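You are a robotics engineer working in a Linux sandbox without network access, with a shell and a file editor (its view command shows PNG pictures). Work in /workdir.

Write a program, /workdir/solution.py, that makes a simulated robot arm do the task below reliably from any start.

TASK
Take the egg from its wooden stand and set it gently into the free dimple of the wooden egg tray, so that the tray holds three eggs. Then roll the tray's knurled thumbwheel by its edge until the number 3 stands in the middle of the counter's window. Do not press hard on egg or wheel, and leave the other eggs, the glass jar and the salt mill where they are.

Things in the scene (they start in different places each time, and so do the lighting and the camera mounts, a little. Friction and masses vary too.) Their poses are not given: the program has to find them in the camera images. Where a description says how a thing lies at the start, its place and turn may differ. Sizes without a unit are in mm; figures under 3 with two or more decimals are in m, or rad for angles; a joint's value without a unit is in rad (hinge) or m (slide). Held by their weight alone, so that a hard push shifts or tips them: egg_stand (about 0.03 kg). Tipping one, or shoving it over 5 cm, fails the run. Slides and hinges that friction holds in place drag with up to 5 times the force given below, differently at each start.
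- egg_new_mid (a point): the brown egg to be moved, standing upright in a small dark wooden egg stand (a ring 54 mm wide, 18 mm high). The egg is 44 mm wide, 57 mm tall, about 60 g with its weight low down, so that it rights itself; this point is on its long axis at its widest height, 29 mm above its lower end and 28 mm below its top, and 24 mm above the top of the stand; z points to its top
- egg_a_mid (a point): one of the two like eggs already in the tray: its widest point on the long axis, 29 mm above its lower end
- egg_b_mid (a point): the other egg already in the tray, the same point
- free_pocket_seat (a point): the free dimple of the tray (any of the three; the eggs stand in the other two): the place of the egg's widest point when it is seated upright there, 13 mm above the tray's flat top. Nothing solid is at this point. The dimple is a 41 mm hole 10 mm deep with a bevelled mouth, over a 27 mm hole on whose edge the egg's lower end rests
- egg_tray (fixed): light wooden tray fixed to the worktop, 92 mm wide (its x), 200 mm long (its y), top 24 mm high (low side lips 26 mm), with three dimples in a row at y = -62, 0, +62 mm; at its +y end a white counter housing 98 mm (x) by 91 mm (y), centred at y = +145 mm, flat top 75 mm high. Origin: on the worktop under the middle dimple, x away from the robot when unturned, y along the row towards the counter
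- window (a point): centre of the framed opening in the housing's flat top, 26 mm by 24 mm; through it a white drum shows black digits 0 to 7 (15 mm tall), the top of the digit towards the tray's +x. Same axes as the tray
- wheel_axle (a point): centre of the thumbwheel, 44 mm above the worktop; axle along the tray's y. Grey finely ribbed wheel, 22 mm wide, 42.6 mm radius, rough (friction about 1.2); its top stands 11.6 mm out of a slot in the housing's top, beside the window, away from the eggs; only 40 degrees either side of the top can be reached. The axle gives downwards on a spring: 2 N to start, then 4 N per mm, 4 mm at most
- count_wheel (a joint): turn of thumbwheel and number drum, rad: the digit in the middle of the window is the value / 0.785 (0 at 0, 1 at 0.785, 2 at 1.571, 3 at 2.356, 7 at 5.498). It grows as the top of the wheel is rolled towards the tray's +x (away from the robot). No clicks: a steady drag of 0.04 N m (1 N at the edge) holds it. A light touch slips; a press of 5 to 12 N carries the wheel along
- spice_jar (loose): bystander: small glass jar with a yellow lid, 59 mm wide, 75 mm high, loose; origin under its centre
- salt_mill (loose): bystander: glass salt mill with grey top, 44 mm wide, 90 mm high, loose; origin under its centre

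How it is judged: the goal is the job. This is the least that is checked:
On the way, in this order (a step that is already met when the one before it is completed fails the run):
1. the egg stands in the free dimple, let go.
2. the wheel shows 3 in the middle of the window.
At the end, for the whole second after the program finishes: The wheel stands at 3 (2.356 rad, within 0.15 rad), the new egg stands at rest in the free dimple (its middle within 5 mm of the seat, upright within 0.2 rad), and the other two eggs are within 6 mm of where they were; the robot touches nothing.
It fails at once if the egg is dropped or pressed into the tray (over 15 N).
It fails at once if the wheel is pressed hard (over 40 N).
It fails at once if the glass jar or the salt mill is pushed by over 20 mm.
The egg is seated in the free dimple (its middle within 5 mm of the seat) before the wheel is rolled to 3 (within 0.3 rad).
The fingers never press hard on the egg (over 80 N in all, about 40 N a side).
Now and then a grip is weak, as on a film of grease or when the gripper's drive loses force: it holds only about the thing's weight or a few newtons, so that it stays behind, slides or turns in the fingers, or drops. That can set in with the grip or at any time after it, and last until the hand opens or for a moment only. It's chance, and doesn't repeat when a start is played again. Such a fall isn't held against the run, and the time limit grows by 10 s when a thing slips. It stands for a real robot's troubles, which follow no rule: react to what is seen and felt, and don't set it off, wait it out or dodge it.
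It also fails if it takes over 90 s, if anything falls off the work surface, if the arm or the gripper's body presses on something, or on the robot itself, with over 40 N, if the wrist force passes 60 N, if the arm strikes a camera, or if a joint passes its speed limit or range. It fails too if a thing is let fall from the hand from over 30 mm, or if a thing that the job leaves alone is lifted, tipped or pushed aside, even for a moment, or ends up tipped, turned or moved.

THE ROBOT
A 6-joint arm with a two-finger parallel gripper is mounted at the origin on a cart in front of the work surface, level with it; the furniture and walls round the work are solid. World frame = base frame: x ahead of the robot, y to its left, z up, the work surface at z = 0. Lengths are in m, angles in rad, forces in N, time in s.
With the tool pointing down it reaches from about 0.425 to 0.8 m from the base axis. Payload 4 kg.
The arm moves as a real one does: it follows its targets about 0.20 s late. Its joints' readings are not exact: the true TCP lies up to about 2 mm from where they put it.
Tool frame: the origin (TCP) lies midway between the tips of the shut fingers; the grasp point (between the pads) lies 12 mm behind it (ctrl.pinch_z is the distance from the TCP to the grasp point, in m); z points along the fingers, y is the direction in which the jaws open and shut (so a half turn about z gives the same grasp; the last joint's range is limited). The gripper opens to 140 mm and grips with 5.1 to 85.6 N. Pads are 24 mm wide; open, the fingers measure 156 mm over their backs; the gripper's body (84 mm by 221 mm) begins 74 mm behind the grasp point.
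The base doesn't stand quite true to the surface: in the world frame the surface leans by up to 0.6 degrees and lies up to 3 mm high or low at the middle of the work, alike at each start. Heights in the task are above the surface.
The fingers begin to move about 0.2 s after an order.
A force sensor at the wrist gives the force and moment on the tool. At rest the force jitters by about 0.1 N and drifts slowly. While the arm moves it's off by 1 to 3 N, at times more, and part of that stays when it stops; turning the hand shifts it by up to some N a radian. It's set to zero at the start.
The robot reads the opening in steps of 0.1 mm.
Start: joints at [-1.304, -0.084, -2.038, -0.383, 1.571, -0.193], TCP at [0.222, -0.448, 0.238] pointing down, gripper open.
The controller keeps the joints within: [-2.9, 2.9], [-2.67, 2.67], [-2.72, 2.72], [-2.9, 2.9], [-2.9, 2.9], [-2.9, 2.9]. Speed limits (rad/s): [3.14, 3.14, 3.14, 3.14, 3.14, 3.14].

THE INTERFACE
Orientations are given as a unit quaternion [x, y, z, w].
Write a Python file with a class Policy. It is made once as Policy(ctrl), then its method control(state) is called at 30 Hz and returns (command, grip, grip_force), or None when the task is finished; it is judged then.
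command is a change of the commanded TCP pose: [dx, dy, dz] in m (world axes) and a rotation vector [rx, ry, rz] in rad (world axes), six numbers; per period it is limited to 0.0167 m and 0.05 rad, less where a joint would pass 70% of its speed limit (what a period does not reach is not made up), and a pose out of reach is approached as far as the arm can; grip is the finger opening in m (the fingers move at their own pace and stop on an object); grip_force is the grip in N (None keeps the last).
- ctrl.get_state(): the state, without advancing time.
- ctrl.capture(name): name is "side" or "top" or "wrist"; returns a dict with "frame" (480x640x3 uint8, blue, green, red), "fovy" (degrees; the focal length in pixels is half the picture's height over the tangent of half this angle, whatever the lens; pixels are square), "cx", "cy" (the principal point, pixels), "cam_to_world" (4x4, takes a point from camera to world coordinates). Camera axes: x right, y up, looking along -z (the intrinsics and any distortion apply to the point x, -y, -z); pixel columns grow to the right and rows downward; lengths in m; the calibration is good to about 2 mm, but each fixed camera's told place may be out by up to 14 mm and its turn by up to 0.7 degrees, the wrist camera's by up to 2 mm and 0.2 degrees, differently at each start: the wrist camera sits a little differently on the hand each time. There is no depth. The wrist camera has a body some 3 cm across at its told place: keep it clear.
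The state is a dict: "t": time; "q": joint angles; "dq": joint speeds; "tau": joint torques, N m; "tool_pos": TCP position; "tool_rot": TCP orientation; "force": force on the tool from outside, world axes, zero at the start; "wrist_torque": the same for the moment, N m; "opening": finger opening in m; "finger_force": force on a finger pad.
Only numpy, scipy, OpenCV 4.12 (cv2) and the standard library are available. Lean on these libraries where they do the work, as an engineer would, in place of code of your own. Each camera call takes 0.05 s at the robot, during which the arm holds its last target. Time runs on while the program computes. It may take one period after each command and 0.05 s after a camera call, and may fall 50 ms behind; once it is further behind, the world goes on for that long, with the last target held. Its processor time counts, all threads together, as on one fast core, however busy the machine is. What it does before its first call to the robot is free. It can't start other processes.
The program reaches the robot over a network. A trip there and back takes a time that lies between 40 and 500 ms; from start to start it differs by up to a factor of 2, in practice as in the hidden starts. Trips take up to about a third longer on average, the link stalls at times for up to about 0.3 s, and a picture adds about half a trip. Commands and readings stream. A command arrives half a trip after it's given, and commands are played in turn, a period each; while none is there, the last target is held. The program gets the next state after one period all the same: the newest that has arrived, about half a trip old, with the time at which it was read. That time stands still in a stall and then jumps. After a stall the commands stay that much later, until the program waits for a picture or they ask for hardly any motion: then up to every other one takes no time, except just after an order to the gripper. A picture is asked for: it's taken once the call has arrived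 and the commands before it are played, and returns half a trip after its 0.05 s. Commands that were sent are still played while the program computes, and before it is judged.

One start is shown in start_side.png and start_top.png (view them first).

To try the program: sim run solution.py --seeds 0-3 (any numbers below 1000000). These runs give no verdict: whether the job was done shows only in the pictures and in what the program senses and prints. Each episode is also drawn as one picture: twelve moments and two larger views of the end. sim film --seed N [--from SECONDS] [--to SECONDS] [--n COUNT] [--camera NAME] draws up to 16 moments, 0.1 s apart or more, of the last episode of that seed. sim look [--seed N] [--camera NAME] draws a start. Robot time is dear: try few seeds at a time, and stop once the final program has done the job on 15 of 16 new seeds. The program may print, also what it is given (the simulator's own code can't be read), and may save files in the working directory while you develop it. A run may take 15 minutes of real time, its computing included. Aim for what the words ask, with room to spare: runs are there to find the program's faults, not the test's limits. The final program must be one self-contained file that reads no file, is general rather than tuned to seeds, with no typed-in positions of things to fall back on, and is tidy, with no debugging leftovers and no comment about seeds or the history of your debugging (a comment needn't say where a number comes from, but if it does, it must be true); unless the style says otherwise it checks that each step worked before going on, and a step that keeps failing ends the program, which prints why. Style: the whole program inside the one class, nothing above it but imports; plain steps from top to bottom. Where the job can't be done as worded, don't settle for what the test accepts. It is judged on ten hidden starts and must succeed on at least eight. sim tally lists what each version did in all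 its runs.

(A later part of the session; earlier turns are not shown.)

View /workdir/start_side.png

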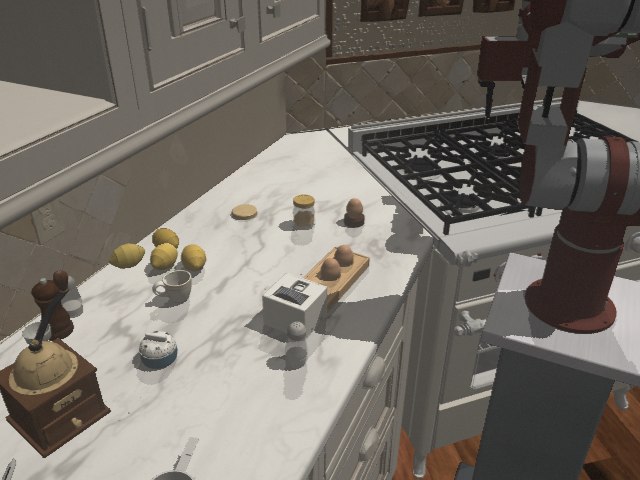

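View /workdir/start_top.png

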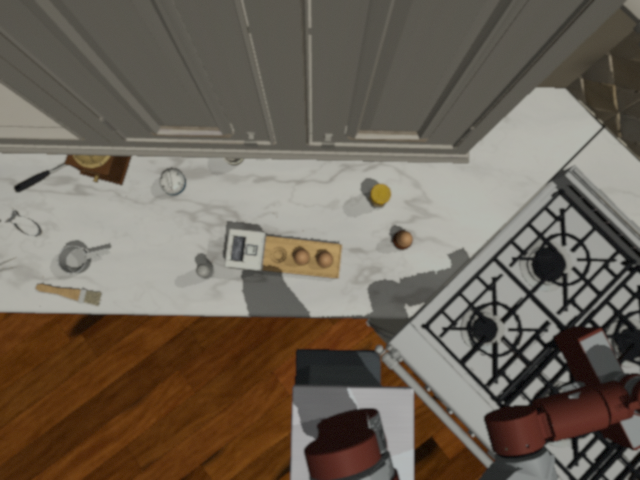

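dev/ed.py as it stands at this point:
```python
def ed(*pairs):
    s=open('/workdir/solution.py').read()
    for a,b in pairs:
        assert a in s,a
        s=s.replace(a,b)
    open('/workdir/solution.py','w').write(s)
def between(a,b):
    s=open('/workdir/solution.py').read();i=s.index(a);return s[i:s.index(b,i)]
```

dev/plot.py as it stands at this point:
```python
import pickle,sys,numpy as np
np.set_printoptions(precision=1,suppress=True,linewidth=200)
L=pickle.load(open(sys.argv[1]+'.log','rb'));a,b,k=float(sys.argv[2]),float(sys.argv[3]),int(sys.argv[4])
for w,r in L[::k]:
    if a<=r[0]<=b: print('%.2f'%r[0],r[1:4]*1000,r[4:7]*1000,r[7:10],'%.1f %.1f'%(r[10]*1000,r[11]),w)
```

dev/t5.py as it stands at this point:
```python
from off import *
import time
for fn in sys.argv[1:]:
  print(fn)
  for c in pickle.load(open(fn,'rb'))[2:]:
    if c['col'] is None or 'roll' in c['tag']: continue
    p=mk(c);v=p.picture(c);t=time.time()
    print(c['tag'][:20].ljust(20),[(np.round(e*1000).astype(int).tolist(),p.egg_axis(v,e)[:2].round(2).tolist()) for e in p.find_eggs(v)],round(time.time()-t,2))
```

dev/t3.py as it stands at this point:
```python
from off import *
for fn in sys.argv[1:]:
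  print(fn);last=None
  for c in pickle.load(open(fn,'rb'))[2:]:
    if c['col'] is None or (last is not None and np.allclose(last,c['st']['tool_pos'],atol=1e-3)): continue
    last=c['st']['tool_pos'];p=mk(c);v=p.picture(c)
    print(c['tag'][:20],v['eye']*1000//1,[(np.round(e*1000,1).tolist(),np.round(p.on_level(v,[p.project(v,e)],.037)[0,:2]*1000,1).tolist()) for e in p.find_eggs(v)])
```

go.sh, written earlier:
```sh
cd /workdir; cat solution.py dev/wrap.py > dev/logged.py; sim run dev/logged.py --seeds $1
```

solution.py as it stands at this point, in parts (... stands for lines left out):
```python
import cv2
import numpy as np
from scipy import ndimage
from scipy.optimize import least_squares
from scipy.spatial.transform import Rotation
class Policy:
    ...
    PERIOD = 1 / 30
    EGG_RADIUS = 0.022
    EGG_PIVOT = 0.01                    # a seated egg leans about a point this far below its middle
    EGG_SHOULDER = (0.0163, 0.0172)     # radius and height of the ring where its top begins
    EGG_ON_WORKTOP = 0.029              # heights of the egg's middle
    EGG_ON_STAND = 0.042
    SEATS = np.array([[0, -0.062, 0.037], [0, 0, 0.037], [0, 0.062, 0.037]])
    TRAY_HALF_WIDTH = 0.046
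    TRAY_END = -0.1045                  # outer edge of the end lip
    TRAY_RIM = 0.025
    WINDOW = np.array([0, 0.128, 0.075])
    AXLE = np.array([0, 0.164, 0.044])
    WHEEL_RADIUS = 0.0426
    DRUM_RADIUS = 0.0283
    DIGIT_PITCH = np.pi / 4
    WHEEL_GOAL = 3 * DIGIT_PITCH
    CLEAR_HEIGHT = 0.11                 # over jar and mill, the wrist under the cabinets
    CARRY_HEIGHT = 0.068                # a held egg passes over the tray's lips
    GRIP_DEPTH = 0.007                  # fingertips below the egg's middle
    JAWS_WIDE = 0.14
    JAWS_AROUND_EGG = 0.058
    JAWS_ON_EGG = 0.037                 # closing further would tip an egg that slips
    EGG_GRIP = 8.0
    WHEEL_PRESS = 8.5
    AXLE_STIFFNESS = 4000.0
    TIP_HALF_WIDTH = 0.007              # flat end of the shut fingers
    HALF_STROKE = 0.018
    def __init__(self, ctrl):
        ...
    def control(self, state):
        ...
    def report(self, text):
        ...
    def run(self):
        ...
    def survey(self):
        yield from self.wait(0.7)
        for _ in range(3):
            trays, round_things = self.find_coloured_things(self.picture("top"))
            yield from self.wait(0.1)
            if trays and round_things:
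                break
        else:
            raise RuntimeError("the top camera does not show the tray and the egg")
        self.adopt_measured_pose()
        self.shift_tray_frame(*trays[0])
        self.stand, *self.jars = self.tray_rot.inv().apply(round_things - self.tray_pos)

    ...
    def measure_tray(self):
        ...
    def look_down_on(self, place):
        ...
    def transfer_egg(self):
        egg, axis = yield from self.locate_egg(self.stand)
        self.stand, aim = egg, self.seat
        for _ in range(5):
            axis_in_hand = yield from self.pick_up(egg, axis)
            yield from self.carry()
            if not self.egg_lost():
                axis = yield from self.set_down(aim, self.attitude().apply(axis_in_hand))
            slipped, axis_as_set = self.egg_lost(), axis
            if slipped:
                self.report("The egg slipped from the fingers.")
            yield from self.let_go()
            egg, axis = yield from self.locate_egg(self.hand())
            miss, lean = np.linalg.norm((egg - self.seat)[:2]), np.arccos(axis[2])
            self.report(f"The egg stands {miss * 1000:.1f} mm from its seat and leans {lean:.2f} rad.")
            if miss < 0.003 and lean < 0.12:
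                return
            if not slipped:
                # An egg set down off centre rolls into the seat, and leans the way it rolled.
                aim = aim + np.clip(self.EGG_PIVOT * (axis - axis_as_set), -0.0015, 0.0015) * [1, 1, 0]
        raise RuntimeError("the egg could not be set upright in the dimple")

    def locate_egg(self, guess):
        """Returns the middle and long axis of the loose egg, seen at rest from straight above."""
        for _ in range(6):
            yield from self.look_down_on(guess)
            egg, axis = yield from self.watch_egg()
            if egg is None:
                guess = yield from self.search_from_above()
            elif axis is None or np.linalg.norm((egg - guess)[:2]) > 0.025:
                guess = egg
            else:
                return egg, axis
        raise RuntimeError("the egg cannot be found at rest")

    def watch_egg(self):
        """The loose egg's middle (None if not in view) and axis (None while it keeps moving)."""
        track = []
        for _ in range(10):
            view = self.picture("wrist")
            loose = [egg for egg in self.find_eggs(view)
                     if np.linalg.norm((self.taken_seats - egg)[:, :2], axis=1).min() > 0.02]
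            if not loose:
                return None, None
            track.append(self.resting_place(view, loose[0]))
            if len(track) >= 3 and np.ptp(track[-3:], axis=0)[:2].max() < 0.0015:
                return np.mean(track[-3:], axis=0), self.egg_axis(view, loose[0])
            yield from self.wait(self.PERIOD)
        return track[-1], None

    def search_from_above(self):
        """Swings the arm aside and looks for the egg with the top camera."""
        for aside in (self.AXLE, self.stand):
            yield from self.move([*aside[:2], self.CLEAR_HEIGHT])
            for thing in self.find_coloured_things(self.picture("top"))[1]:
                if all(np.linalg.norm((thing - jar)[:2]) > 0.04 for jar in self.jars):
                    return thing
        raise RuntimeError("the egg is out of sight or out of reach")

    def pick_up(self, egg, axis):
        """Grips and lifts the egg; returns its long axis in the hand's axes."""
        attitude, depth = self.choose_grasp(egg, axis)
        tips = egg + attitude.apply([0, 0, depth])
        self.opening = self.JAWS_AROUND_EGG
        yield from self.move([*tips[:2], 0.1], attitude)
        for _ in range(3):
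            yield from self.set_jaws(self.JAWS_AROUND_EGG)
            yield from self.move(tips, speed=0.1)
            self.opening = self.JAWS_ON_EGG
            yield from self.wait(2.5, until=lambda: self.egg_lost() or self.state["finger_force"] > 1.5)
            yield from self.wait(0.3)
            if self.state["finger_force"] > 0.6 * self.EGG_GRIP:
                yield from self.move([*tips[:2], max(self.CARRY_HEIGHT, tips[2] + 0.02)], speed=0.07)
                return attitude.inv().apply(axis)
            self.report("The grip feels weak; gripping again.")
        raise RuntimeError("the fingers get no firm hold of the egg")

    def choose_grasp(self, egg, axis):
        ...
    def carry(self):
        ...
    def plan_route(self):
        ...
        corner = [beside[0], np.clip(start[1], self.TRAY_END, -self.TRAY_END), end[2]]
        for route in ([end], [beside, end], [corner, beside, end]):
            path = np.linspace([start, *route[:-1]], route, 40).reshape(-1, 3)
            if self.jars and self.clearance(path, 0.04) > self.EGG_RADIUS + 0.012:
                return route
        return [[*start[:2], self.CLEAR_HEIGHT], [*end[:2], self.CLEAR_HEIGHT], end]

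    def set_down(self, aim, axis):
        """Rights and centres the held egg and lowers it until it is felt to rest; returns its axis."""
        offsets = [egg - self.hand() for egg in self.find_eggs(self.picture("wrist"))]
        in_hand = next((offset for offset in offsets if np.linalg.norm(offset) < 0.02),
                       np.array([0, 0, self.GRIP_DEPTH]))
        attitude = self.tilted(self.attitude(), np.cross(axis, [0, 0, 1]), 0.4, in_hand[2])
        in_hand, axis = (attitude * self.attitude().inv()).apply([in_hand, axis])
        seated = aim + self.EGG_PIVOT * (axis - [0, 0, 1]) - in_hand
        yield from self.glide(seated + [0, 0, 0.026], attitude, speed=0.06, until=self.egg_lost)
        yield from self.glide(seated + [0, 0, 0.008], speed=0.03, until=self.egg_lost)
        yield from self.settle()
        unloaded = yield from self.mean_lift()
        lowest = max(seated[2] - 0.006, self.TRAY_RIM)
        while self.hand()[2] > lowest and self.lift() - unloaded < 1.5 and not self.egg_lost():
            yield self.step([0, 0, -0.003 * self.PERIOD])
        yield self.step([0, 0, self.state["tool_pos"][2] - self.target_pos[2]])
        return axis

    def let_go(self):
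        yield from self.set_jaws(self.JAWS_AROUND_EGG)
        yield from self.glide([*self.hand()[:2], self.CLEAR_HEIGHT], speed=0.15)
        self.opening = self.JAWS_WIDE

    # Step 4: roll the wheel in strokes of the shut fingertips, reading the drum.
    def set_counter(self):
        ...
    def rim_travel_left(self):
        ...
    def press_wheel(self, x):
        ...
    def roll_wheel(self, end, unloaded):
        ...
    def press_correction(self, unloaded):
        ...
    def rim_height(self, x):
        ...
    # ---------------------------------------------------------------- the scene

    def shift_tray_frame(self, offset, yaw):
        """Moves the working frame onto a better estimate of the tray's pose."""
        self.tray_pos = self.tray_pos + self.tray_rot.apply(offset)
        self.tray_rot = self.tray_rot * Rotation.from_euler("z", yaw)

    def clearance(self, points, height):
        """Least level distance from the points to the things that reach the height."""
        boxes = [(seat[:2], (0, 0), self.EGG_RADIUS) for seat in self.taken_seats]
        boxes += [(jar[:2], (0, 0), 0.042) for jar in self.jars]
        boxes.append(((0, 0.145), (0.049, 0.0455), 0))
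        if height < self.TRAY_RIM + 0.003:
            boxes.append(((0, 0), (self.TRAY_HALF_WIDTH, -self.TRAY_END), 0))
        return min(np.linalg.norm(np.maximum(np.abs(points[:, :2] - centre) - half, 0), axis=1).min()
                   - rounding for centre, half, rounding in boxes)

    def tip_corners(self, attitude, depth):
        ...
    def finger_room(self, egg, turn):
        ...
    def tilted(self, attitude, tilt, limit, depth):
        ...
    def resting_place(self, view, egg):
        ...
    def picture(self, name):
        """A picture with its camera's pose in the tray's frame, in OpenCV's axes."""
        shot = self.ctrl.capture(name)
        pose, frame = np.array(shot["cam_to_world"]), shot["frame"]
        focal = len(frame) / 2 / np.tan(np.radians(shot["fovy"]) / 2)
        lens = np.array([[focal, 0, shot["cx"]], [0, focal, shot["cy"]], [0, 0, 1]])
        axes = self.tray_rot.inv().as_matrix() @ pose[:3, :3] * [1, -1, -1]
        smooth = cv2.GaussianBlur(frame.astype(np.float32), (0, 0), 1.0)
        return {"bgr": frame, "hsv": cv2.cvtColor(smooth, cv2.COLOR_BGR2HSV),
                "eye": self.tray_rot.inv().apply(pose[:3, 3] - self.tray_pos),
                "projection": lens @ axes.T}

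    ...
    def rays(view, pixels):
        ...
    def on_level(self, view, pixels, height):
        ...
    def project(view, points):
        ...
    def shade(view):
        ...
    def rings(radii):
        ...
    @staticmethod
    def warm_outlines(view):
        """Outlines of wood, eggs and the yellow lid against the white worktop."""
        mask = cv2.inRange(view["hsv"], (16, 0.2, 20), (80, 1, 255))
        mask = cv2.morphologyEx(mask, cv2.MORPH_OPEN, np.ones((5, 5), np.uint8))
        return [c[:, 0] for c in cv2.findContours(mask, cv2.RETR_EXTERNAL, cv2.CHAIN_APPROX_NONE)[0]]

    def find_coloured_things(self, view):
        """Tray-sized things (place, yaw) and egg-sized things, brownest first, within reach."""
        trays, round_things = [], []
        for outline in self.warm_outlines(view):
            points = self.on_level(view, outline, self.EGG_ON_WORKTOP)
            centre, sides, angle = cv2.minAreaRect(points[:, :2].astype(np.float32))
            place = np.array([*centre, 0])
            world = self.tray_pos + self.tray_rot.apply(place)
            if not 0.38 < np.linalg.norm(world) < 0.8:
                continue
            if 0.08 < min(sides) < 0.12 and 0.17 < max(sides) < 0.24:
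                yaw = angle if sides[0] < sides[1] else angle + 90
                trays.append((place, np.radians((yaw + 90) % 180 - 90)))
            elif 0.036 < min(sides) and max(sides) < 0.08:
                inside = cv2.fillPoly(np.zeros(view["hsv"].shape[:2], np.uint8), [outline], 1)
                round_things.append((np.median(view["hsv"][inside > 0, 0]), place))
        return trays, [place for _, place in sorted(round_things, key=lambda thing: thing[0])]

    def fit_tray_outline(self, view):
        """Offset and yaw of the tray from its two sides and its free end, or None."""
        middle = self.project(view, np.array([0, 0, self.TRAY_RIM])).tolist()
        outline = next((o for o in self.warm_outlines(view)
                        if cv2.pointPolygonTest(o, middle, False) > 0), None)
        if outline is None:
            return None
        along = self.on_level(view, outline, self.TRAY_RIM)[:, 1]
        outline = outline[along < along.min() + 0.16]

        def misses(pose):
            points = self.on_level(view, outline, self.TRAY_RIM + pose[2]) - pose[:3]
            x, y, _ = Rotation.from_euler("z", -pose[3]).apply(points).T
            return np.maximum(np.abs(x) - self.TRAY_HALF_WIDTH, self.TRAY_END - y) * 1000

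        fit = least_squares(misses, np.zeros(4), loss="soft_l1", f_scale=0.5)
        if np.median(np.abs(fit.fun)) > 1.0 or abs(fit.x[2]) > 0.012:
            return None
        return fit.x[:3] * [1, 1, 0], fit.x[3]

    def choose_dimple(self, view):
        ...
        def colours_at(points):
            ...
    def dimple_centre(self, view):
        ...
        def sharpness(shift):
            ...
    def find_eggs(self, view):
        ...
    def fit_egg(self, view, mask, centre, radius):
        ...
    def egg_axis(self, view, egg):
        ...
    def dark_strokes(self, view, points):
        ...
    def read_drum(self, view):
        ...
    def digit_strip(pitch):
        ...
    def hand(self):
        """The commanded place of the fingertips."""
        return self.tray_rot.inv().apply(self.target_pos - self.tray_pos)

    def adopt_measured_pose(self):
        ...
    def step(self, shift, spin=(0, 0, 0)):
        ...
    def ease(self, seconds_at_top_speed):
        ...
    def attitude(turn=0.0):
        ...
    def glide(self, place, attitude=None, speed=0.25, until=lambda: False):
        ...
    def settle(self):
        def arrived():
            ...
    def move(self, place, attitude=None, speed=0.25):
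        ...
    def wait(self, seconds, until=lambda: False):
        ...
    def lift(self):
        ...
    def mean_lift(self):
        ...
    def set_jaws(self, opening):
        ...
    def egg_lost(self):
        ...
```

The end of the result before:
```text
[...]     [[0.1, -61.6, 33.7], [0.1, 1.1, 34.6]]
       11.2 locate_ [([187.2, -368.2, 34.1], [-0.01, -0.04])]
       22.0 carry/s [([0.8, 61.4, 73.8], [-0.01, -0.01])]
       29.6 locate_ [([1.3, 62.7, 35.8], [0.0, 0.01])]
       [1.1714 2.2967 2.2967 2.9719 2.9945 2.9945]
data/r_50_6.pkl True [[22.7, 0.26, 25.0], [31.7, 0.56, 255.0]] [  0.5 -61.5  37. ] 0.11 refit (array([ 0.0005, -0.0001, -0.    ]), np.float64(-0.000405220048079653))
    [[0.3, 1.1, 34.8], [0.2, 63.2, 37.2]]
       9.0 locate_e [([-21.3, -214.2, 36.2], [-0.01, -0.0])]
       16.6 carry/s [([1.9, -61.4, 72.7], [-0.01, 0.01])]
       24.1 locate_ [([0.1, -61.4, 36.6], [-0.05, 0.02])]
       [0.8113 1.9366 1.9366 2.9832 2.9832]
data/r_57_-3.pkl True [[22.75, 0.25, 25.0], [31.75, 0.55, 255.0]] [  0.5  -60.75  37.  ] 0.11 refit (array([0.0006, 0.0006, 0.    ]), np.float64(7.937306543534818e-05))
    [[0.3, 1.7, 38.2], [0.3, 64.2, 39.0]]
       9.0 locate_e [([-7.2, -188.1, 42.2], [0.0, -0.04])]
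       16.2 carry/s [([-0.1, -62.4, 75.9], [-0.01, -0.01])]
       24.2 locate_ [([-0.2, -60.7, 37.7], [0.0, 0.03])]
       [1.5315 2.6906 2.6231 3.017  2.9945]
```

```bash
cd /workdir; cat > dev/e6.py <<'E'
from ed import *
ed((between('    def find_coloured_things','    def fit_tray_outline'),'''    def find_coloured_things(self, view):
        """Trays (place, yaw), brown round things and yellow lids within the arm's reach."""
        trays, browns, lids = [], [], []
        for outline in self.warm_outlines(view):
            points = self.on_level(view, outline, self.EGG_ON_WORKTOP)
            centre, sides, angle = cv2.minAreaRect(points[:, :2].astype(np.float32))
            place = np.array([*centre, 0])
            if not 0.38 < np.linalg.norm(self.tray_pos + self.tray_rot.apply(place)) < 0.8:
                continue
            if 0.08 < min(sides) < 0.12 and 0.17 < max(sides) < 0.24:
                yaw = angle if sides[0] < sides[1] else angle + 90
                trays.append((place, np.radians((yaw + 90) % 180 - 90)))
            elif 0.036 < min(sides) and max(sides) < min(0.08, 1.4 * min(sides)):
                inside = cv2.fillPoly(np.zeros(view["hsv"].shape[:2], np.uint8), [outline], 1)
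                if np.median(view["hsv"][inside > 0, 0]) < 38:
                    browns.append(place)
                else:
                    lids.append(self.on_level(view, outline, self.JAR_LID).mean(axis=0))
        return trays, browns, lids

'''),
('    WINDOW =','    JAR_LID = 0.07\n    WINDOW ='),
('trays, round_things = self','trays, eggs, lids = self'),('if trays and round_things','if trays and eggs'),
('''        self.stand, *self.jars = self.tray_rot.inv().apply(round_things - self.tray_pos)
''','''        self.stand = min(map(self.in_tray_frame, eggs), key=np.linalg.norm)
        self.jars = [self.in_tray_frame(lid) for lid in lids]
'''),
('    def clearance','''    def in_tray_frame(self, world_point):
        return self.tray_rot.inv().apply(world_point - self.tray_pos)

    def clearance'''),
('self.tray_rot.inv().apply(pose[:3, 3] - self.tray_pos)','self.in_tray_frame(pose[:3, 3])'),
('self.tray_rot.inv().apply(self.target_pos - self.tray_pos)','self.in_tray_frame(self.target_pos)'),
(between('            loose = [egg','            if not loose'),'            loose = self.loose_eggs(view)\n'),
(between('    def search_from_above','    def pick_up'),'''    def search_for_egg(self):
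        """Looks along the way from stand to tray, nearest first, with the wrist and top cameras."""
        stops = np.linspace(self.stand - [0, 0.06, 0], self.SEATS[1], 4)
        behind = self.hand() + self.camera_offset - [0, 0.12, 0]
        for stop in sorted(stops, key=lambda stop: np.linalg.norm(stop - behind)):
            yield from self.look_down_on(stop)
            sightings = self.loose_eggs(self.picture("wrist")) or [
                place for place in self.find_coloured_things(self.picture("top"))[1]
                if np.linalg.norm((place - self.stand)[:2]) > 0.05]
            if sightings:
                return sightings[0]
        raise RuntimeError("the egg is out of sight or out of reach")

    def loose_eggs(self, view):
        return [egg for egg in self.find_eggs(view)
                if np.linalg.norm((self.taken_seats - egg)[:, :2], axis=1).min() > 0.02]

'''),('search_from_above','search_for_egg'),
('''            axis_in_hand = yield from self.pick_up(egg, axis)
''','''            attitude, depth = self.choose_grasp(egg, axis)
            yield from self.pick_up(egg, attitude, depth)
'''),
('''            if not self.egg_lost():
                axis = yield from self.set_down(aim, self.attitude().apply(axis_in_hand))
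            slipped, axis_as_set = self.egg_lost(), axis
''','''            held_axis = (self.attitude() * attitude.inv()).apply(axis)
            if not self.egg_lost():
                held_axis = yield from self.set_down(aim, held_axis, depth)
            slipped = self.egg_lost()
'''),('axis_as_set','held_axis'),
(between('    def pick_up','        tips = egg'),'    def pick_up(self, egg, attitude, depth):\n'),
('return attitude.inv().apply(axis)','return'),
('aim, axis):','aim, axis, depth):'),
(between('        offsets = [egg','        attitude = self.tilted(self.attitude()'),'        in_hand = self.egg_in_hand(depth)\n'),
('    def let_go','''    def egg_in_hand(self, depth):
        """The held egg's middle from the fingertips; its size in the picture shows if it slid down."""
        view, hand = self.picture("wrist"), self.hand()
        for egg in self.find_eggs(view):
            if np.linalg.norm(egg - hand) < 0.02:
                if egg[2] > hand[2] + depth - 0.003:
                    egg = self.on_level(view, [self.project(view, egg)], hand[2] + depth)[0]
                return egg - hand
        return np.array([0, 0, depth])

    def let_go'''),
)
E
python3 dev/e6.py; mkdir -p data/old; mv data/r_* data/old; sh dev/go.sh 5,8,9,11
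```

```text
seed 5: ran (51.63 s)
  peaks (forces smoothed over 0.04 s; joint_speed as a share of its limit): {'wrist_N': 9.28, 'joint_speed': 0.39}
  printed:
      9.4 s  The free dimple is at y = 0 mm.
     16.4 s  The grip feels weak; gripping again.
     18.0 s  The grip feels weak; gripping again.
       inhand [array([0.0002, 0.0008, 0.0051])]
     32.2 s  The egg stands 0.3 mm from its seat and leans 0.05 rad.
     33.9 s  The counter reads 1.02.
     41.9 s  The counter reads 2.10.
     49.5 s  The counter reads 2.97.
     50.2 s  Done.
    /workdir/data/r_49_13.pkl [0.488  0.1348 0.    ] -0.12166808107980782 [ 0.0206 -0.2573  0.042 ] [array([ 0.187, -0.148,  0.07 ])]
seed 8: ran (46.56 s)
  peaks (forces smoothed over 0.04 s; joint_speed as a share of its limit): {'wrist_N': 10.47, 'joint_speed': 0.3}
  printed:
      9.1 s  The free dimple is at y = -60 mm.
       inhand [array([0.0013, 0.0001, 0.0065])]
     26.7 s  The egg stands 0.2 mm from its seat and leans 0.04 rad.
     28.6 s  The counter reads 0.88.
     36.2 s  The counter reads 2.00.
     44.5 s  The counter reads 3.00.
     45.2 s  Done.
    /workdir/data/r_46_16.pkl [0.4607 0.1574 0.    ] 0.18044047095856408 [ 0.0412 -0.2785  0.042 ] [array([ 0.1125, -0.2317,  0.07  ])]
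seed 9: ran (46.13 s)
  peaks (forces smoothed over 0.04 s; joint_speed as a share of its limit): {'wrist_N': 10.83, 'joint_speed': 0.3}
  printed:
      9.0 s  The free dimple is at y = 0 mm.
       inhand [array([-0.0001,  0.0012,  0.0069])]
     27.4 s  The egg stands 0.4 mm from its seat and leans 0.04 rad.
     29.1 s  The counter reads 1.43.
     36.9 s  The counter reads 2.55.
     44.0 s  The counter reads 3.00.
     44.7 s  Done.
    /workdir/data/r_49_7.pkl [0.4917 0.0731 0.    ] 0.17532815189749393 [ 0.0047 -0.2298  0.042 ] [array([ 0.1625, -0.1224,  0.07  ])]
seed 11: ran (51.29 s)
  peaks (forces smoothed over 0.04 s; joint_speed as a share of its limit): {'wrist_N': 12.55, 'joint_speed': 0.4}
  printed:
     10.3 s  The free dimple is at y = 63 mm.
       inhand [array([0.0001, 0.0006, 0.0073])]
     32.1 s  The egg stands 0.4 mm from its seat and leans 0.01 rad.
     33.5 s  The counter reads 1.04.
     41.1 s  The counter reads 2.13.
     49.2 s  The counter reads 3.00.
     49.9 s  Done.
    /workdir/data/r_45_10.pkl [0.4472 0.1    0.    ] -0.27424226534278257 [ 0.2589 -0.3102  0.042 ] [array([ 0.19  , -0.0736,  0.07  ])]
seed 5 drawn, picture: /workdir/pics/film_15_5.png
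seed 8 drawn, picture: /workdir/pics/film_15_8.png
seed 9 drawn, picture: /workdir/pics/film_15_9.png
seed 11 drawn, picture: /workdir/pics/film_15_11.png
4 run
```

```bash
cd /workdir; python3 dev/plot.py data/r_49_13.pkl 15.8 20 3; python3 dev/t5.py data/r_*.pkl | grep -E "pkl|locate_egg/look"|cut -c1-70
cat > dev/inj.py <<'E'

Logged=Policy
class Policy(Logged):
    n=0
    def control(s,st):
        r=Logged.control(s,st)
        if r is None: return r
        if s.n==0 and s.where.startswith('carry') and np.linalg.norm((s.hand()-s.seat)[:2])<DIST: s.n=1; print('INJECT',st['t'],s.hand())
        if 0<s.n<6: s.n+=1; return r[0],0.047,r[2]
        return r
E
(cat solution.py dev/wrap.py dev/inj.py; echo DIST=0.2) > dev/drop1.py; (cat solution.py dev/wrap.py dev/inj.py; echo DIST=0.03) > dev/drop2.py
sim run dev/drop1.py --seeds 4; sim run dev/drop2.py --seeds 9
```

```text
15.80 [  20.6 -257.3   35. ] [  20.7 -257.4   35.2] [ 1.4  0.1 -0.2] 58.0 0.0 pick_up/wait
15.89 [  20.6 -257.3   35. ] [  20.7 -257.4   35.1] [ 1.2  0.  -0.1] 58.0 0.0 pick_up/wait
16.00 [  20.6 -257.3   35. ] [  20.6 -257.3   35.1] [ 1.2  0.1 -0. ] 57.1 0.0 pick_up/wait
16.09 [  20.6 -257.3   35. ] [  20.6 -257.4   35. ] [ 1.8 -0.6 -0.3] 43.6 9.1 pick_up/wait
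16.19 [  20.6 -257.3   35. ] [  20.7 -257.4   35.1] [0.9 0.1 0.3] 43.4 8.0 pick_up/wait
16.29 [  20.6 -257.3   35. ] [  20.6 -257.3   35. ] [1.1 0.2 0.3] 43.4 6.5 pick_up/wait
16.40 [  20.6 -257.3   35. ] [  20.6 -257.4   35. ] [1.1 0.1 0.2] 43.6 4.0 pick_up/set_jaws/wait
16.49 [  20.6 -257.3   35. ] [  20.7 -257.3   35. ] [1.1 0.2 0.2] 43.6 4.0 pick_up/set_jaws/wait
16.59 [  20.6 -257.3   35. ] [  20.7 -257.3   35. ] [1.1 0.2 0.1] 43.6 4.0 pick_up/set_jaws/wait
16.69 [  20.6 -257.3   35. ] [  20.6 -257.3   35. ] [1.2 0.3 0.3] 43.6 4.0 pick_up/set_jaws/wait
16.79 [  20.6 -257.3   35. ] [  20.6 -257.3   35. ] [1.2 0.1 0.3] 47.2 0.0 pick_up/set_jaws/wait
16.89 [  20.6 -257.3   35. ] [  20.6 -257.3   34.9] [ 1.2  0.1 -0. ] 56.6 0.0 pick_up/move/glide
17.00 [  20.6 -257.3   35. ] [  20.6 -257.3   34.9] [ 1.3  0.2 -0. ] 57.8 0.0 pick_up/move/glide
17.10 [  20.6 -257.3   35. ] [  20.6 -257.3   34.9] [1.3 0.  0. ] 58.0 0.0 pick_up/move/glide
17.20 [  20.6 -257.3   35. ] [  20.6 -257.3   34.9] [1.2 0.  0. ] 58.0 0.0 pick_up/move/glide
17.30 [  20.6 -257.3   35. ] [  20.6 -257.3   34.9] [1.3 0.1 0. ] 58.0 0.0 pick_up/wait
17.39 [  20.6 -257.3   35. ] [  20.6 -257.3   34.9] [1.1 0.2 0.1] 58.0 0.0 pick_up/wait
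17.50 [  20.6 -257.3   35. ] [  20.6 -257.3   34.9] [1.2 0.2 0.1] 58.0 0.0 pick_up/wait
17.59 [  20.6 -257.3   35. ] [  20.6 -257.3   34.9] [ 1.2  0.  -0.1] 57.7 0.0 pick_up/wait
17.69 [  20.6 -257.3   35. ] [  20.6 -257.3   34.9] [1.  0.1 0. ] 43.6 9.2 pick_up/wait
17.80 [  20.6 -257.3   35. ] [  20.6 -257.3   34.9] [ 1.2  0.  -0.1] 43.4 8.0 pick_up/wait
17.89 [  20.6 -257.3   35. ] [  20.6 -257.3   34.9] [ 1.   0.1 -0. ] 43.4 6.5 pick_up/wait
17.99 [  20.6 -257.3   35. ] [  20.6 -257.3   34.9] [1.1 0.2 0.1] 43.6 4.1 pick_up/set_jaws/wait
18.10 [  20.6 -257.3   35. ] [  20.6 -257.3   35. ] [1.1 0.2 0.2] 43.6 4.0 pick_up/set_jaws/wait
18.19 [  20.6 -257.3   35. ] [  20.6 -257.3   34.9] [1.  0.2 0.2] 43.6 4.0 pick_up/set_jaws/wait
18.29 [  20.6 -257.3   35. ] [  20.6 -257.3   34.9] [1.  0.1 0.2] 43.6 4.0 pick_up/set_jaws/wait
18.39 [  20.6 -257.3   35. ] [  20.6 -257.3   34.9] [1.2 0.1 0. ] 47.2 0.0 pick_up/set_jaws/wait
18.50 [  20.6 -257.3   35. ] [  20.6 -257.3   34.9] [1.3 0.1 0. ] 56.7 0.0 pick_up/move/glide
18.60 [  20.6 -257.3   35. ] [  20.6 -257.3   34.9] [ 1.3  0.2 -0.1] 57.8 0.0 pick_up/move/glide
18.69 [  20.6 -257.3   35. ] [  20.6 -257.3   34.9] [ 1.2  0.2 -0.1] 58.0 0.0 pick_up/move/glide
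18.78 [  20.6 -257.3   35. ] [  20.6 -257.3   34.9] [ 1.3  0.2 -0.1] 58.0 0.0 pick_up/move/glide
18.89 [  20.6 -257.3   35. ] [  20.6 -257.3   34.9] [ 1.1  0.2 -0. ] 58.0 0.0 pick_up/wait
19.00 [  20.6 -257.3   35. ] [  20.6 -257.3   34.9] [ 1.2  0.1 -0.1] 58.0 0.0 pick_up/wait
19.10 [  20.6 -257.3   35. ] [  20.6 -257.3   34.9] [ 1.2  0.1 -0. ] 58.0 0.0 pick_up/wait
19.19 [  20.6 -257.3   35. ] [  20.6 -257.3   34.9] [ 1.2  0.1 -0.1] 57.7 0.0 pick_up/wait
19.30 [  20.6 -257.3   35. ] [  20.6 -257.3   34.9] [ 1.2  0.2 -0. ] 43.4 8.0 pick_up/wait
19.40 [  20.6 -257.3   35. ] [  20.6 -257.3   34.9] [1.2 0.1 0. ] 43.4 8.0 pick_up/wait
19.50 [  20.6 -257.3   35. ] [  20.6 -257.3   34.9] [ 1.2  0.1 -0.1] 43.4 8.0 pick_up/wait
19.59 [  20.6 -257.3   35.2] [  20.6 -257.3   34.9] [1.3 0.2 0.1] 43.4 8.0 pick_up/move/glide
19.69 [  20.6 -257.3   37.6] [  20.6 -257.3   34.9] [1.2 0.1 0.1] 43.4 8.0 pick_up/move/glide
19.80 [  20.6 -257.3   42.6] [  20.6 -257.3   34.9] [1.4 0.2 0.2] 43.4 8.0 pick_up/move/glide
19.89 [  20.6 -257.3   49.2] [  20.6 -257.3   34.9] [ 1.3  0.1 -0.1] 43.4 8.0 pick_up/move/glide
20.00 [  20.6 -257.3   56.1] [  20.  -257.1   35.6] [ 1.3 -0.1 -0.7] 43.4 8.0 pick_up/move/glide
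data/r_45_10.pkl
13.8 locate_egg/look [([259, -310, 39], [-0.02, -0.0])] 0.06
31.7 locate_egg/look [([1, 63, 36], [0.01, -0.0])] 0.05
data/r_46_16.pkl
11.3 locate_egg/look [([41, -279, 36], [-0.01, -0.01])] 0.05
26.2 locate_egg/look [([0, -60, 37], [-0.04, 0.0]), ([0, 2, 36], [-0.0
data/r_49_13.pkl
11.9 locate_egg/look [([21, -257, 33], [-0.01, 0.0])] 0.04
31.7 locate_egg/look [([0, 0, 35], [-0.05, -0.01]), ([1, 63, 35], [-0.
data/r_49_7.pkl
11.3 locate_egg/look [([5, -230, 36], [-0.01, 0.01])] 0.05
27.0 locate_egg/look [([1, 0, 37], [-0.02, 0.03]), ([1, 63, 37], [0.0,
seed 4: ran (60.75 s)
  peaks (forces smoothed over 0.04 s; joint_speed as a share of its limit): {'wrist_N': 11.84, 'joint_speed': 0.41}
  printed:
     10.3 s  The free dimple is at y = 62 mm.
    INJECT 21.6833 [ 0.0823 -0.1183  0.068 ]
     22.8 s  The egg slipped from the fingers.
     25.4 s  The egg stands 194.2 mm from its seat and leans 0.01 rad.
       inhand [array([0.0007, 0.001 , 0.0011])]
     41.9 s  The egg stands 0.3 mm from its seat and leans 0.05 rad.
     43.4 s  The counter reads 1.17.
     50.9 s  The counter reads 2.28.
     58.6 s  The counter reads 3.00.
     59.4 s  Done.
    /workdir/data/r_50_10.pkl [0.4969 0.1002 0.    ] -0.24238510309210662 [ 0.1876 -0.3691  0.042 ] [array([ 0.1797, -0.0957,  0.07  ])]
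seed 4 drawn, picture: /workdir/pics/film_16_4.png
1 run
seed 9: ran (54.89 s, 0.05 s of it while the program computed)
  peaks (forces smoothed over 0.04 s; joint_speed as a share of its limit): {'wrist_N': 10.68, 'joint_speed': 0.44}
  printed:
      9.0 s  The free dimple is at y = 0 mm.
    INJECT 19.2 [0.0269 0.0003 0.068 ]
     20.1 s  The egg slipped from the fingers.
     22.6 s  The egg stands 1.7 mm from its seat and leans 0.18 rad.
       inhand [array([-0.0002,  0.0009,  0.0047])]
     37.1 s  The egg stands 0.3 mm from its seat and leans 0.05 rad.
     38.8 s  The counter reads 1.43.
     46.5 s  The counter reads 2.55.
     52.8 s  The counter reads 2.97.
     53.5 s  Done.
    /workdir/data/r_49_7.pkl [0.4917 0.0731 0.    ] 0.17532815189749393 [ 0.0047 -0.2298  0.042 ] [array([ 0.1625, -0.1224,  0.07  ])]
seed 9 drawn, picture: /workdir/pics/film_17_9.png
1 run
```

```bash
cd /workdir; sim film --seed 4 --from 21.8 --to 32 --n 12 --camera wrist; python3 dev/t3.py data/r_50_10.pkl | head -6; python3 dev/plot.py data/r_50_10.pkl 25 40 8; python3 dev/plot.py data/r_49_7.pkl 24 35 8
```

```text
picture: /workdir/pics/part_0_4.png
data/r_50_10.pkl
10.3 look_down_on/mo [  1.  59. 290.] []
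13.9 locate_egg/look [ 187. -363.  290.] [([187.7, -369.4, 31.3], [187.7, -369.3])]
24.9 locate_egg/look [ 77. -97. 290.] [([83.0, -114.4, 24.4], [82.7, -113.5]), ([-1.1, -62.3, 34.4], [-0.3, -62.6])]
33.7 carry/settle/wa [ -4. -15. 248.] [([2.2, 63.2, 69.1], [3.2, 77.2]), ([0.6, 0.4, 34.5], [0.6, 0.3])]
41.4 locate_egg/look [  1.  58. 290.] [([1.3, 62.6, 35.3], [1.3, 62.5])]
25.70 [ 82.4 -36.3 108.2] [ 82.3 -19.5 110. ] [-0.8  1.6 -0. ] 140.0 0.0 pick_up/move/glide
25.98 [ 82.8 -97.2 101.8] [ 82.1 -30.7 108.1] [-1.7  1.5  0.4] 124.5 0.0 pick_up/move/glide
26.24 [  82.9 -114.1  100. ] [ 83.1 -83.6 102.7] [-1.4  1.   0.2] 66.3 0.0 pick_up/move/settle/wait
26.50 [  82.9 -114.1  100. ] [  83.  -111.2   99.9] [-1.7  0.4  0.3] 58.1 0.0 pick_up/move/settle/wait
26.77 [  82.9 -114.1  100. ] [  82.9 -113.4  100. ] [-0.6  1.  -0. ] 58.0 0.0 pick_up/move/settle/wait
27.03 [  82.9 -114.1   95. ] [  82.9 -113.9  100. ] [-0.9  1.2  0. ] 58.0 0.0 pick_up/move/glide
27.31 [  82.9 -114.1   75.5] [  83.6 -114.    97.5] [-0.7  1.6 -0. ] 58.0 0.0 pick_up/move/glide
27.57 [  82.9 -114.1   49.6] [  83.1 -114.1   79.8] [-2.   1.1  0.7] 58.0 0.0 pick_up/move/glide
27.84 [  82.9 -114.1   28.7] [  83.  -114.1   54.7] [-0.6  0.2  0.8] 58.0 0.0 pick_up/move/glide
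28.11 [  82.9 -114.1   22. ] [  82.8 -114.2   32.7] [-0.7  1.9 -0.3] 58.0 0.0 pick_up/move/settle/wait
28.38 [  82.9 -114.1   22. ] [  82.5 -114.1   22.9] [-0.5  0.7 -0.2] 58.0 0.0 pick_up/move/settle/wait
28.64 [  82.9 -114.1   22. ] [  83.  -114.1   22.3] [-0.7  0.7  0.4] 58.0 0.0 pick_up/wait
28.91 [  82.9 -114.1   22. ] [  83.  -114.1   22.1] [-0.5  0.9  0.1] 55.4 0.0 pick_up/wait
29.18 [  82.9 -114.1   22. ] [  83.  -114.1   22.1] [-0.6  1.1  0.4] 43.4 8.0 pick_up/wait
29.44 [  82.9 -114.1   24.9] [  83.  -114.1   22.1] [-0.5  1.1  0.5] 43.4 8.0 pick_up/move/glide
29.70 [  82.9 -114.1   39.2] [  82.5 -114.1   22.9] [-0.2  1.2 -1. ] 43.4 8.0 pick_up/move/glide
29.98 [  82.9 -114.1   57.2] [  83.1 -114.1   36.2] [ 0.1  0.8 -0. ] 43.4 8.0 pick_up/move/glide
30.23 [  82.9 -114.1   67.5] [  82.7 -114.1   52.9] [-0.4  1.3 -0.7] 43.4 8.0 pick_up/move/glide
30.50 [  82.9 -114.1   68. ] [  82.9 -114.1   65.3] [-0.7  1.4 -0.5] 43.4 8.0 pick_up/move/settle/wait
30.77 [  82.9 -114.1   68. ] [  82.6 -114.1   67.4] [-0.5  1.1 -0.5] 43.4 8.0 pick_up/move/settle/wait
31.04 [  82.6 -106.8   68. ] [  82.8 -114.1   67.8] [-1.   1.2 -0.7] 43.4 8.0 carry/glide
31.30 [ 81.6 -76.8  68. ] [  83.1 -109.4   68.7] [-0.6 -0.   0.3] 43.4 8.0 carry/glide
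31.57 [ 79.9 -31.9  68. ] [ 82.  -84.5  68.3] [-0.8  0.7 -1.2] 43.4 8.0 carry/glide
31.84 [78.2 14.6 68. ] [ 80.5 -41.6  68.2] [0.1 1.5 0.4] 43.4 8.0 carry/glide
32.10 [77.  49.4 68. ] [78.7  3.4 68. ] [ 0.1  0.8 -0.6] 43.4 8.0 carry/glide
32.38 [76.5 62.3 68. ] [76.8 42.5 67.7] [-0.2  1.4  0.4] 43.4 8.0 carry/glide
32.64 [50.6 62.3 68. ] [76.1 59.9 67.8] [-0.8  1.8 -0.5] 43.4 8.0 carry/glide
32.90 [ 8.7 62.3 68. ] [58.1 61.7 67.5] [-1.5  0.5 -1.1] 43.4 8.0 carry/glide
33.17 [ 1.5 62.2 68. ] [18.5 62.4 68.1] [-1.3  3.  -0.8] 43.4 8.0 carry/settle/wait
33.44 [ 1.5 62.2 68. ] [ 3.3 62.3 68.4] [-0.8  1.5 -0.4] 43.4 8.0 carry/settle/wait
33.89 [ 1.4 62.2 67.4] [ 1.6 62.2 68. ] [-0.6  1.7 -0.6] 43.4 8.0 set_down/glide
34.18 [ 0.7 61.3 61.9] [ 1.6 62.3 68. ] [-0.8  1.5 -0.5] 43.4 8.0 set_down/glide
34.45 [ 0.7 61.3 58.5] [ 0.4 61.4 62.6] [-0.8  1.3 -1.4] 43.4 8.0 set_down/glide
34.72 [ 0.7 61.3 50.9] [ 0.9 61.4 59.6] [-1.   1.3 -0.5] 43.4 8.0 set_down/glide
34.98 [ 0.7 61.3 44.8] [ 1.2 61.4 53. ] [-0.2  0.9 -0.6] 43.4 8.0 set_down/glide
35.25 [ 0.7 61.3 43.9] [ 0.8 61.3 45.9] [-0.5  1.6 -0.5] 43.4 8.0 set_down/settle/wait
35.52 [ 0.7 61.3 43.9] [ 0.8 61.3 44.1] [-0.9  1.5 -0.5] 43.4 8.0 set_down/mean_lift
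35.77 [ 0.7 61.3 43.5] [ 0.8 61.3 44. ] [-0.8  1.8 -0.6] 43.4 8.0 set_down
36.05 [ 0.7 61.3 42.7] [ 0.8 61.3 43.6] [-0.8  1.7 -0.6] 43.4 8.0 set_down
36.32 [ 0.7 61.3 41.9] [ 0.7 61.3 42.8] [-0.8  1.9 -0.5] 43.4 8.0 set_down
36.58 [ 0.7 61.3 41.1] [ 0.8 61.3 42. ] [-0.9  1.8 -0.5] 43.4 8.0 set_down
36.84 [ 0.7 61.3 40.3] [ 0.7 61.3 41.2] [-0.8  1.8 -0.6] 43.4 8.0 set_down
37.11 [ 0.7 61.3 39.5] [ 0.7 61.3 40.4] [-0.7  1.6 -0.9] 43.4 8.0 set_down
37.27 [ 0.7 61.3 38.7] [ 0.8 61.3 40. ] [-1.   1.7 -0.6] 43.4 8.0 set_down
37.64 [ 0.7 61.3 37.9] [ 0.8 61.3 39.2] [-0.6  1.8 -0.6] 43.4 8.0 set_down
37.92 [ 0.7 61.3 37.1] [ 0.8 61.3 38.5] [-1.   1.4 -0.8] 43.4 8.0 set_down
38.18 [ 0.7 61.3 36.3] [ 0.8 61.3 37.8] [-0.9  1.5 -0.5] 43.4 8.0 set_down
38.44 [ 0.7 61.3 35.5] [ 0.8 61.3 37. ] [-0.7  1.7 -0.5] 43.4 8.0 set_down
38.72 [ 0.7 61.3 36.6] [ 0.9 61.5 36.4] [-1.9  1.5  1.9] 43.4 8.0 let_go/set_jaws/wait
38.98 [ 0.7 61.3 36.6] [ 1.  61.9 35.9] [-4.5  1.6  6.5] 43.4 8.0 let_go/set_jaws/wait
39.24 [ 0.7 61.3 36.6] [ 0.4 60.9 35.4] [-1.1  1.4 -0.6] 53.0 0.0 let_go/set_jaws/wait
39.51 [ 0.7 61.3 52.1] [ 0.6 61.1 36.2] [-0.8  1.6  0. ] 58.0 0.0 let_go/glide
39.77 [ 0.7 61.3 90.2] [ 0.2 60.9 37.6] [-1.4  2.2 -1.4] 58.0 0.0 let_go/glide
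24.18 [  2.3   0.3 100. ] [ 2.3  1.  99.9] [ 0.1  0.9 -0.8] 58.0 0.0 pick_up/move/settle/wait
24.45 [ 2.3  0.3 94. ] [  2.4   0.5 100. ] [ 0.3  0.9 -0.4] 58.0 0.0 pick_up/move/glide
24.72 [ 2.3  0.3 71.8] [ 3.3  0.2 96. ] [ 0.3  1.8 -0.3] 58.0 0.0 pick_up/move/glide
24.98 [ 2.3  0.3 46.4] [ 2.6  0.3 75.7] [ 0.2  1.4 -0.2] 58.0 0.0 pick_up/move/glide
25.25 [ 2.3  0.3 33.7] [ 2.3  0.3 51.2] [-0.2  0.7 -1.6] 58.0 0.0 pick_up/move/glide
25.52 [ 2.3  0.3 33.5] [ 2.2  0.3 35.9] [ 0.2  0.8 -0.5] 58.0 0.0 pick_up/move/settle/wait
25.78 [ 2.3  0.3 33.5] [ 2.7  0.2 34.1] [-0.   0.8 -0.3] 58.0 0.0 pick_up/move/settle/wait
26.05 [ 2.3  0.3 33.5] [ 2.5  0.2 33.7] [ 0.1  0.9 -0.3] 58.0 0.0 pick_up/wait
26.32 [ 2.3  0.3 33.5] [ 2.4  0.3 33.6] [ 0.5  1.1 -0.4] 43.4 8.0 pick_up/wait
26.58 [ 2.3  0.3 33.5] [ 2.5  0.3 33.6] [ 0.3  1.2 -0.3] 43.4 8.0 pick_up/wait
26.85 [ 2.3  0.3 42.8] [ 2.5  0.3 33.6] [ 0.4  1.3 -0.2] 43.4 8.0 pick_up/move/glide
27.12 [ 2.3  0.3 60.7] [ 1.1  0.5 38.9] [ 0.2 -0.5 -1.8] 43.4 8.0 pick_up/move/glide
27.38 [ 2.3  0.3 68. ] [ 2.4  0.3 56.6] [ 0.5  0.2 -0.7] 43.4 8.0 pick_up/move/settle/wait
27.65 [ 2.3  0.3 68. ] [ 2.5  0.3 66.8] [ 0.1  1.  -0.6] 43.4 8.0 pick_up/move/settle/wait
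27.92 [ 2.3  0.3 68. ] [ 2.2  0.3 67.6] [ 0.   0.9 -1. ] 43.4 8.0 carry/glide
28.18 [ 2.1  0.3 68. ] [ 2.3  0.3 67.9] [-0.4  1.  -0.9] 43.4 8.0 carry/glide
28.45 [ 1.5  0.3 68. ] [ 2.6  0.3 68.3] [ 0.2  0.6 -0.6] 43.4 8.0 carry/glide
28.72 [ 1.1  0.3 68. ] [ 2.2  0.2 68.5] [ 0.3  0.4 -1.8] 43.4 8.0 carry/glide
28.98 [ 1.   0.3 68. ] [ 2.   0.2 69.1] [-0.6 -1.1 -1.4] 43.4 8.0 carry/settle/wait
29.25 [ 1.   0.3 68. ] [ 1.8 -0.  69. ] [-0.6 -0.8 -0.6] 43.4 8.0 carry/settle/wait
29.72 [ 1.   0.1 67.2] [ 1.1  0.2 68.1] [-0.6 -0.8 -0.6] 43.4 8.0 set_down/glide
29.98 [ 1.4 -1.4 59.6] [ 1.8 -0.2 67.9] [0.1 0.1 0.2] 43.4 8.0 set_down/glide
30.26 [ 1.4 -1.4 56.2] [ 0.9 -0.8 60. ] [-0.2 -0.4 -0.6] 43.4 8.0 set_down/glide
30.52 [ 1.4 -1.4 48.6] [ 1.8 -1.4 57.3] [-1.  -0.5 -0.6] 43.4 8.0 set_down/glide
30.78 [ 1.4 -1.4 42.5] [ 1.5 -1.4 50. ] [-0.6 -0.5 -0.1] 43.4 8.0 set_down/glide
31.05 [ 1.4 -1.4 41.6] [ 1.2 -1.3 43.4] [-0.1 -0.2 -0.9] 43.4 8.0 set_down/settle/wait
31.32 [ 1.4 -1.4 41.6] [ 1.3 -1.3 41.7] [-0.6 -0.4 -0.5] 43.4 8.0 set_down/mean_lift
31.58 [ 1.4 -1.4 41.1] [ 1.3 -1.3 41.6] [-0.7 -0.6 -0.6] 43.4 8.0 set_down
31.85 [ 1.4 -1.4 40.3] [ 1.2 -1.3 41.1] [-0.7 -0.6 -0.6] 43.4 8.0 set_down
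32.12 [ 1.4 -1.4 39.5] [ 1.3 -1.3 40.4] [-0.5 -0.5 -0.6] 43.4 8.0 set_down
32.38 [ 1.4 -1.4 38.7] [ 1.4 -1.3 39.6] [-0.6 -0.5 -0.6] 43.4 8.0 set_down
32.65 [ 1.4 -1.4 37.9] [ 1.4 -1.3 38.8] [-0.6 -0.6 -0.5] 43.4 8.0 set_down
32.92 [ 1.4 -1.4 37.1] [ 1.4 -1.3 38. ] [-0.4 -0.7 -0.6] 43.4 8.0 set_down
33.18 [ 1.4 -1.4 36.3] [ 1.4 -1.3 37.2] [-0.5 -0.8 -0.6] 43.4 8.0 set_down
33.45 [ 1.4 -1.4 35.5] [ 1.4 -1.3 36.4] [-0.6 -0.9 -0.6] 43.4 8.0 set_down
33.72 [ 1.4 -1.4 34.7] [ 1.4 -1.3 35.6] [-0.4 -0.7 -0.2] 43.4 8.0 set_down
33.98 [ 1.4 -1.4 33.9] [ 1.5 -1.3 34.9] [-0.7 -0.2 -0.1] 43.4 8.0 set_down
34.25 [ 1.4 -1.4 34.4] [ 1.7 -1.1 34.3] [-1.4  0.2  2. ] 43.4 8.0 let_go/set_jaws/wait
34.52 [ 1.4 -1.4 34.4] [ 1.7 -1.2 34.1] [0.  0.9 0.9] 43.7 0.4 let_go/set_jaws/wait
34.78 [ 1.4 -1.4 42.3] [ 1.4 -1.5 34.3] [-0.6 -0.6 -0. ] 58.0 0.0 let_go/glide
```

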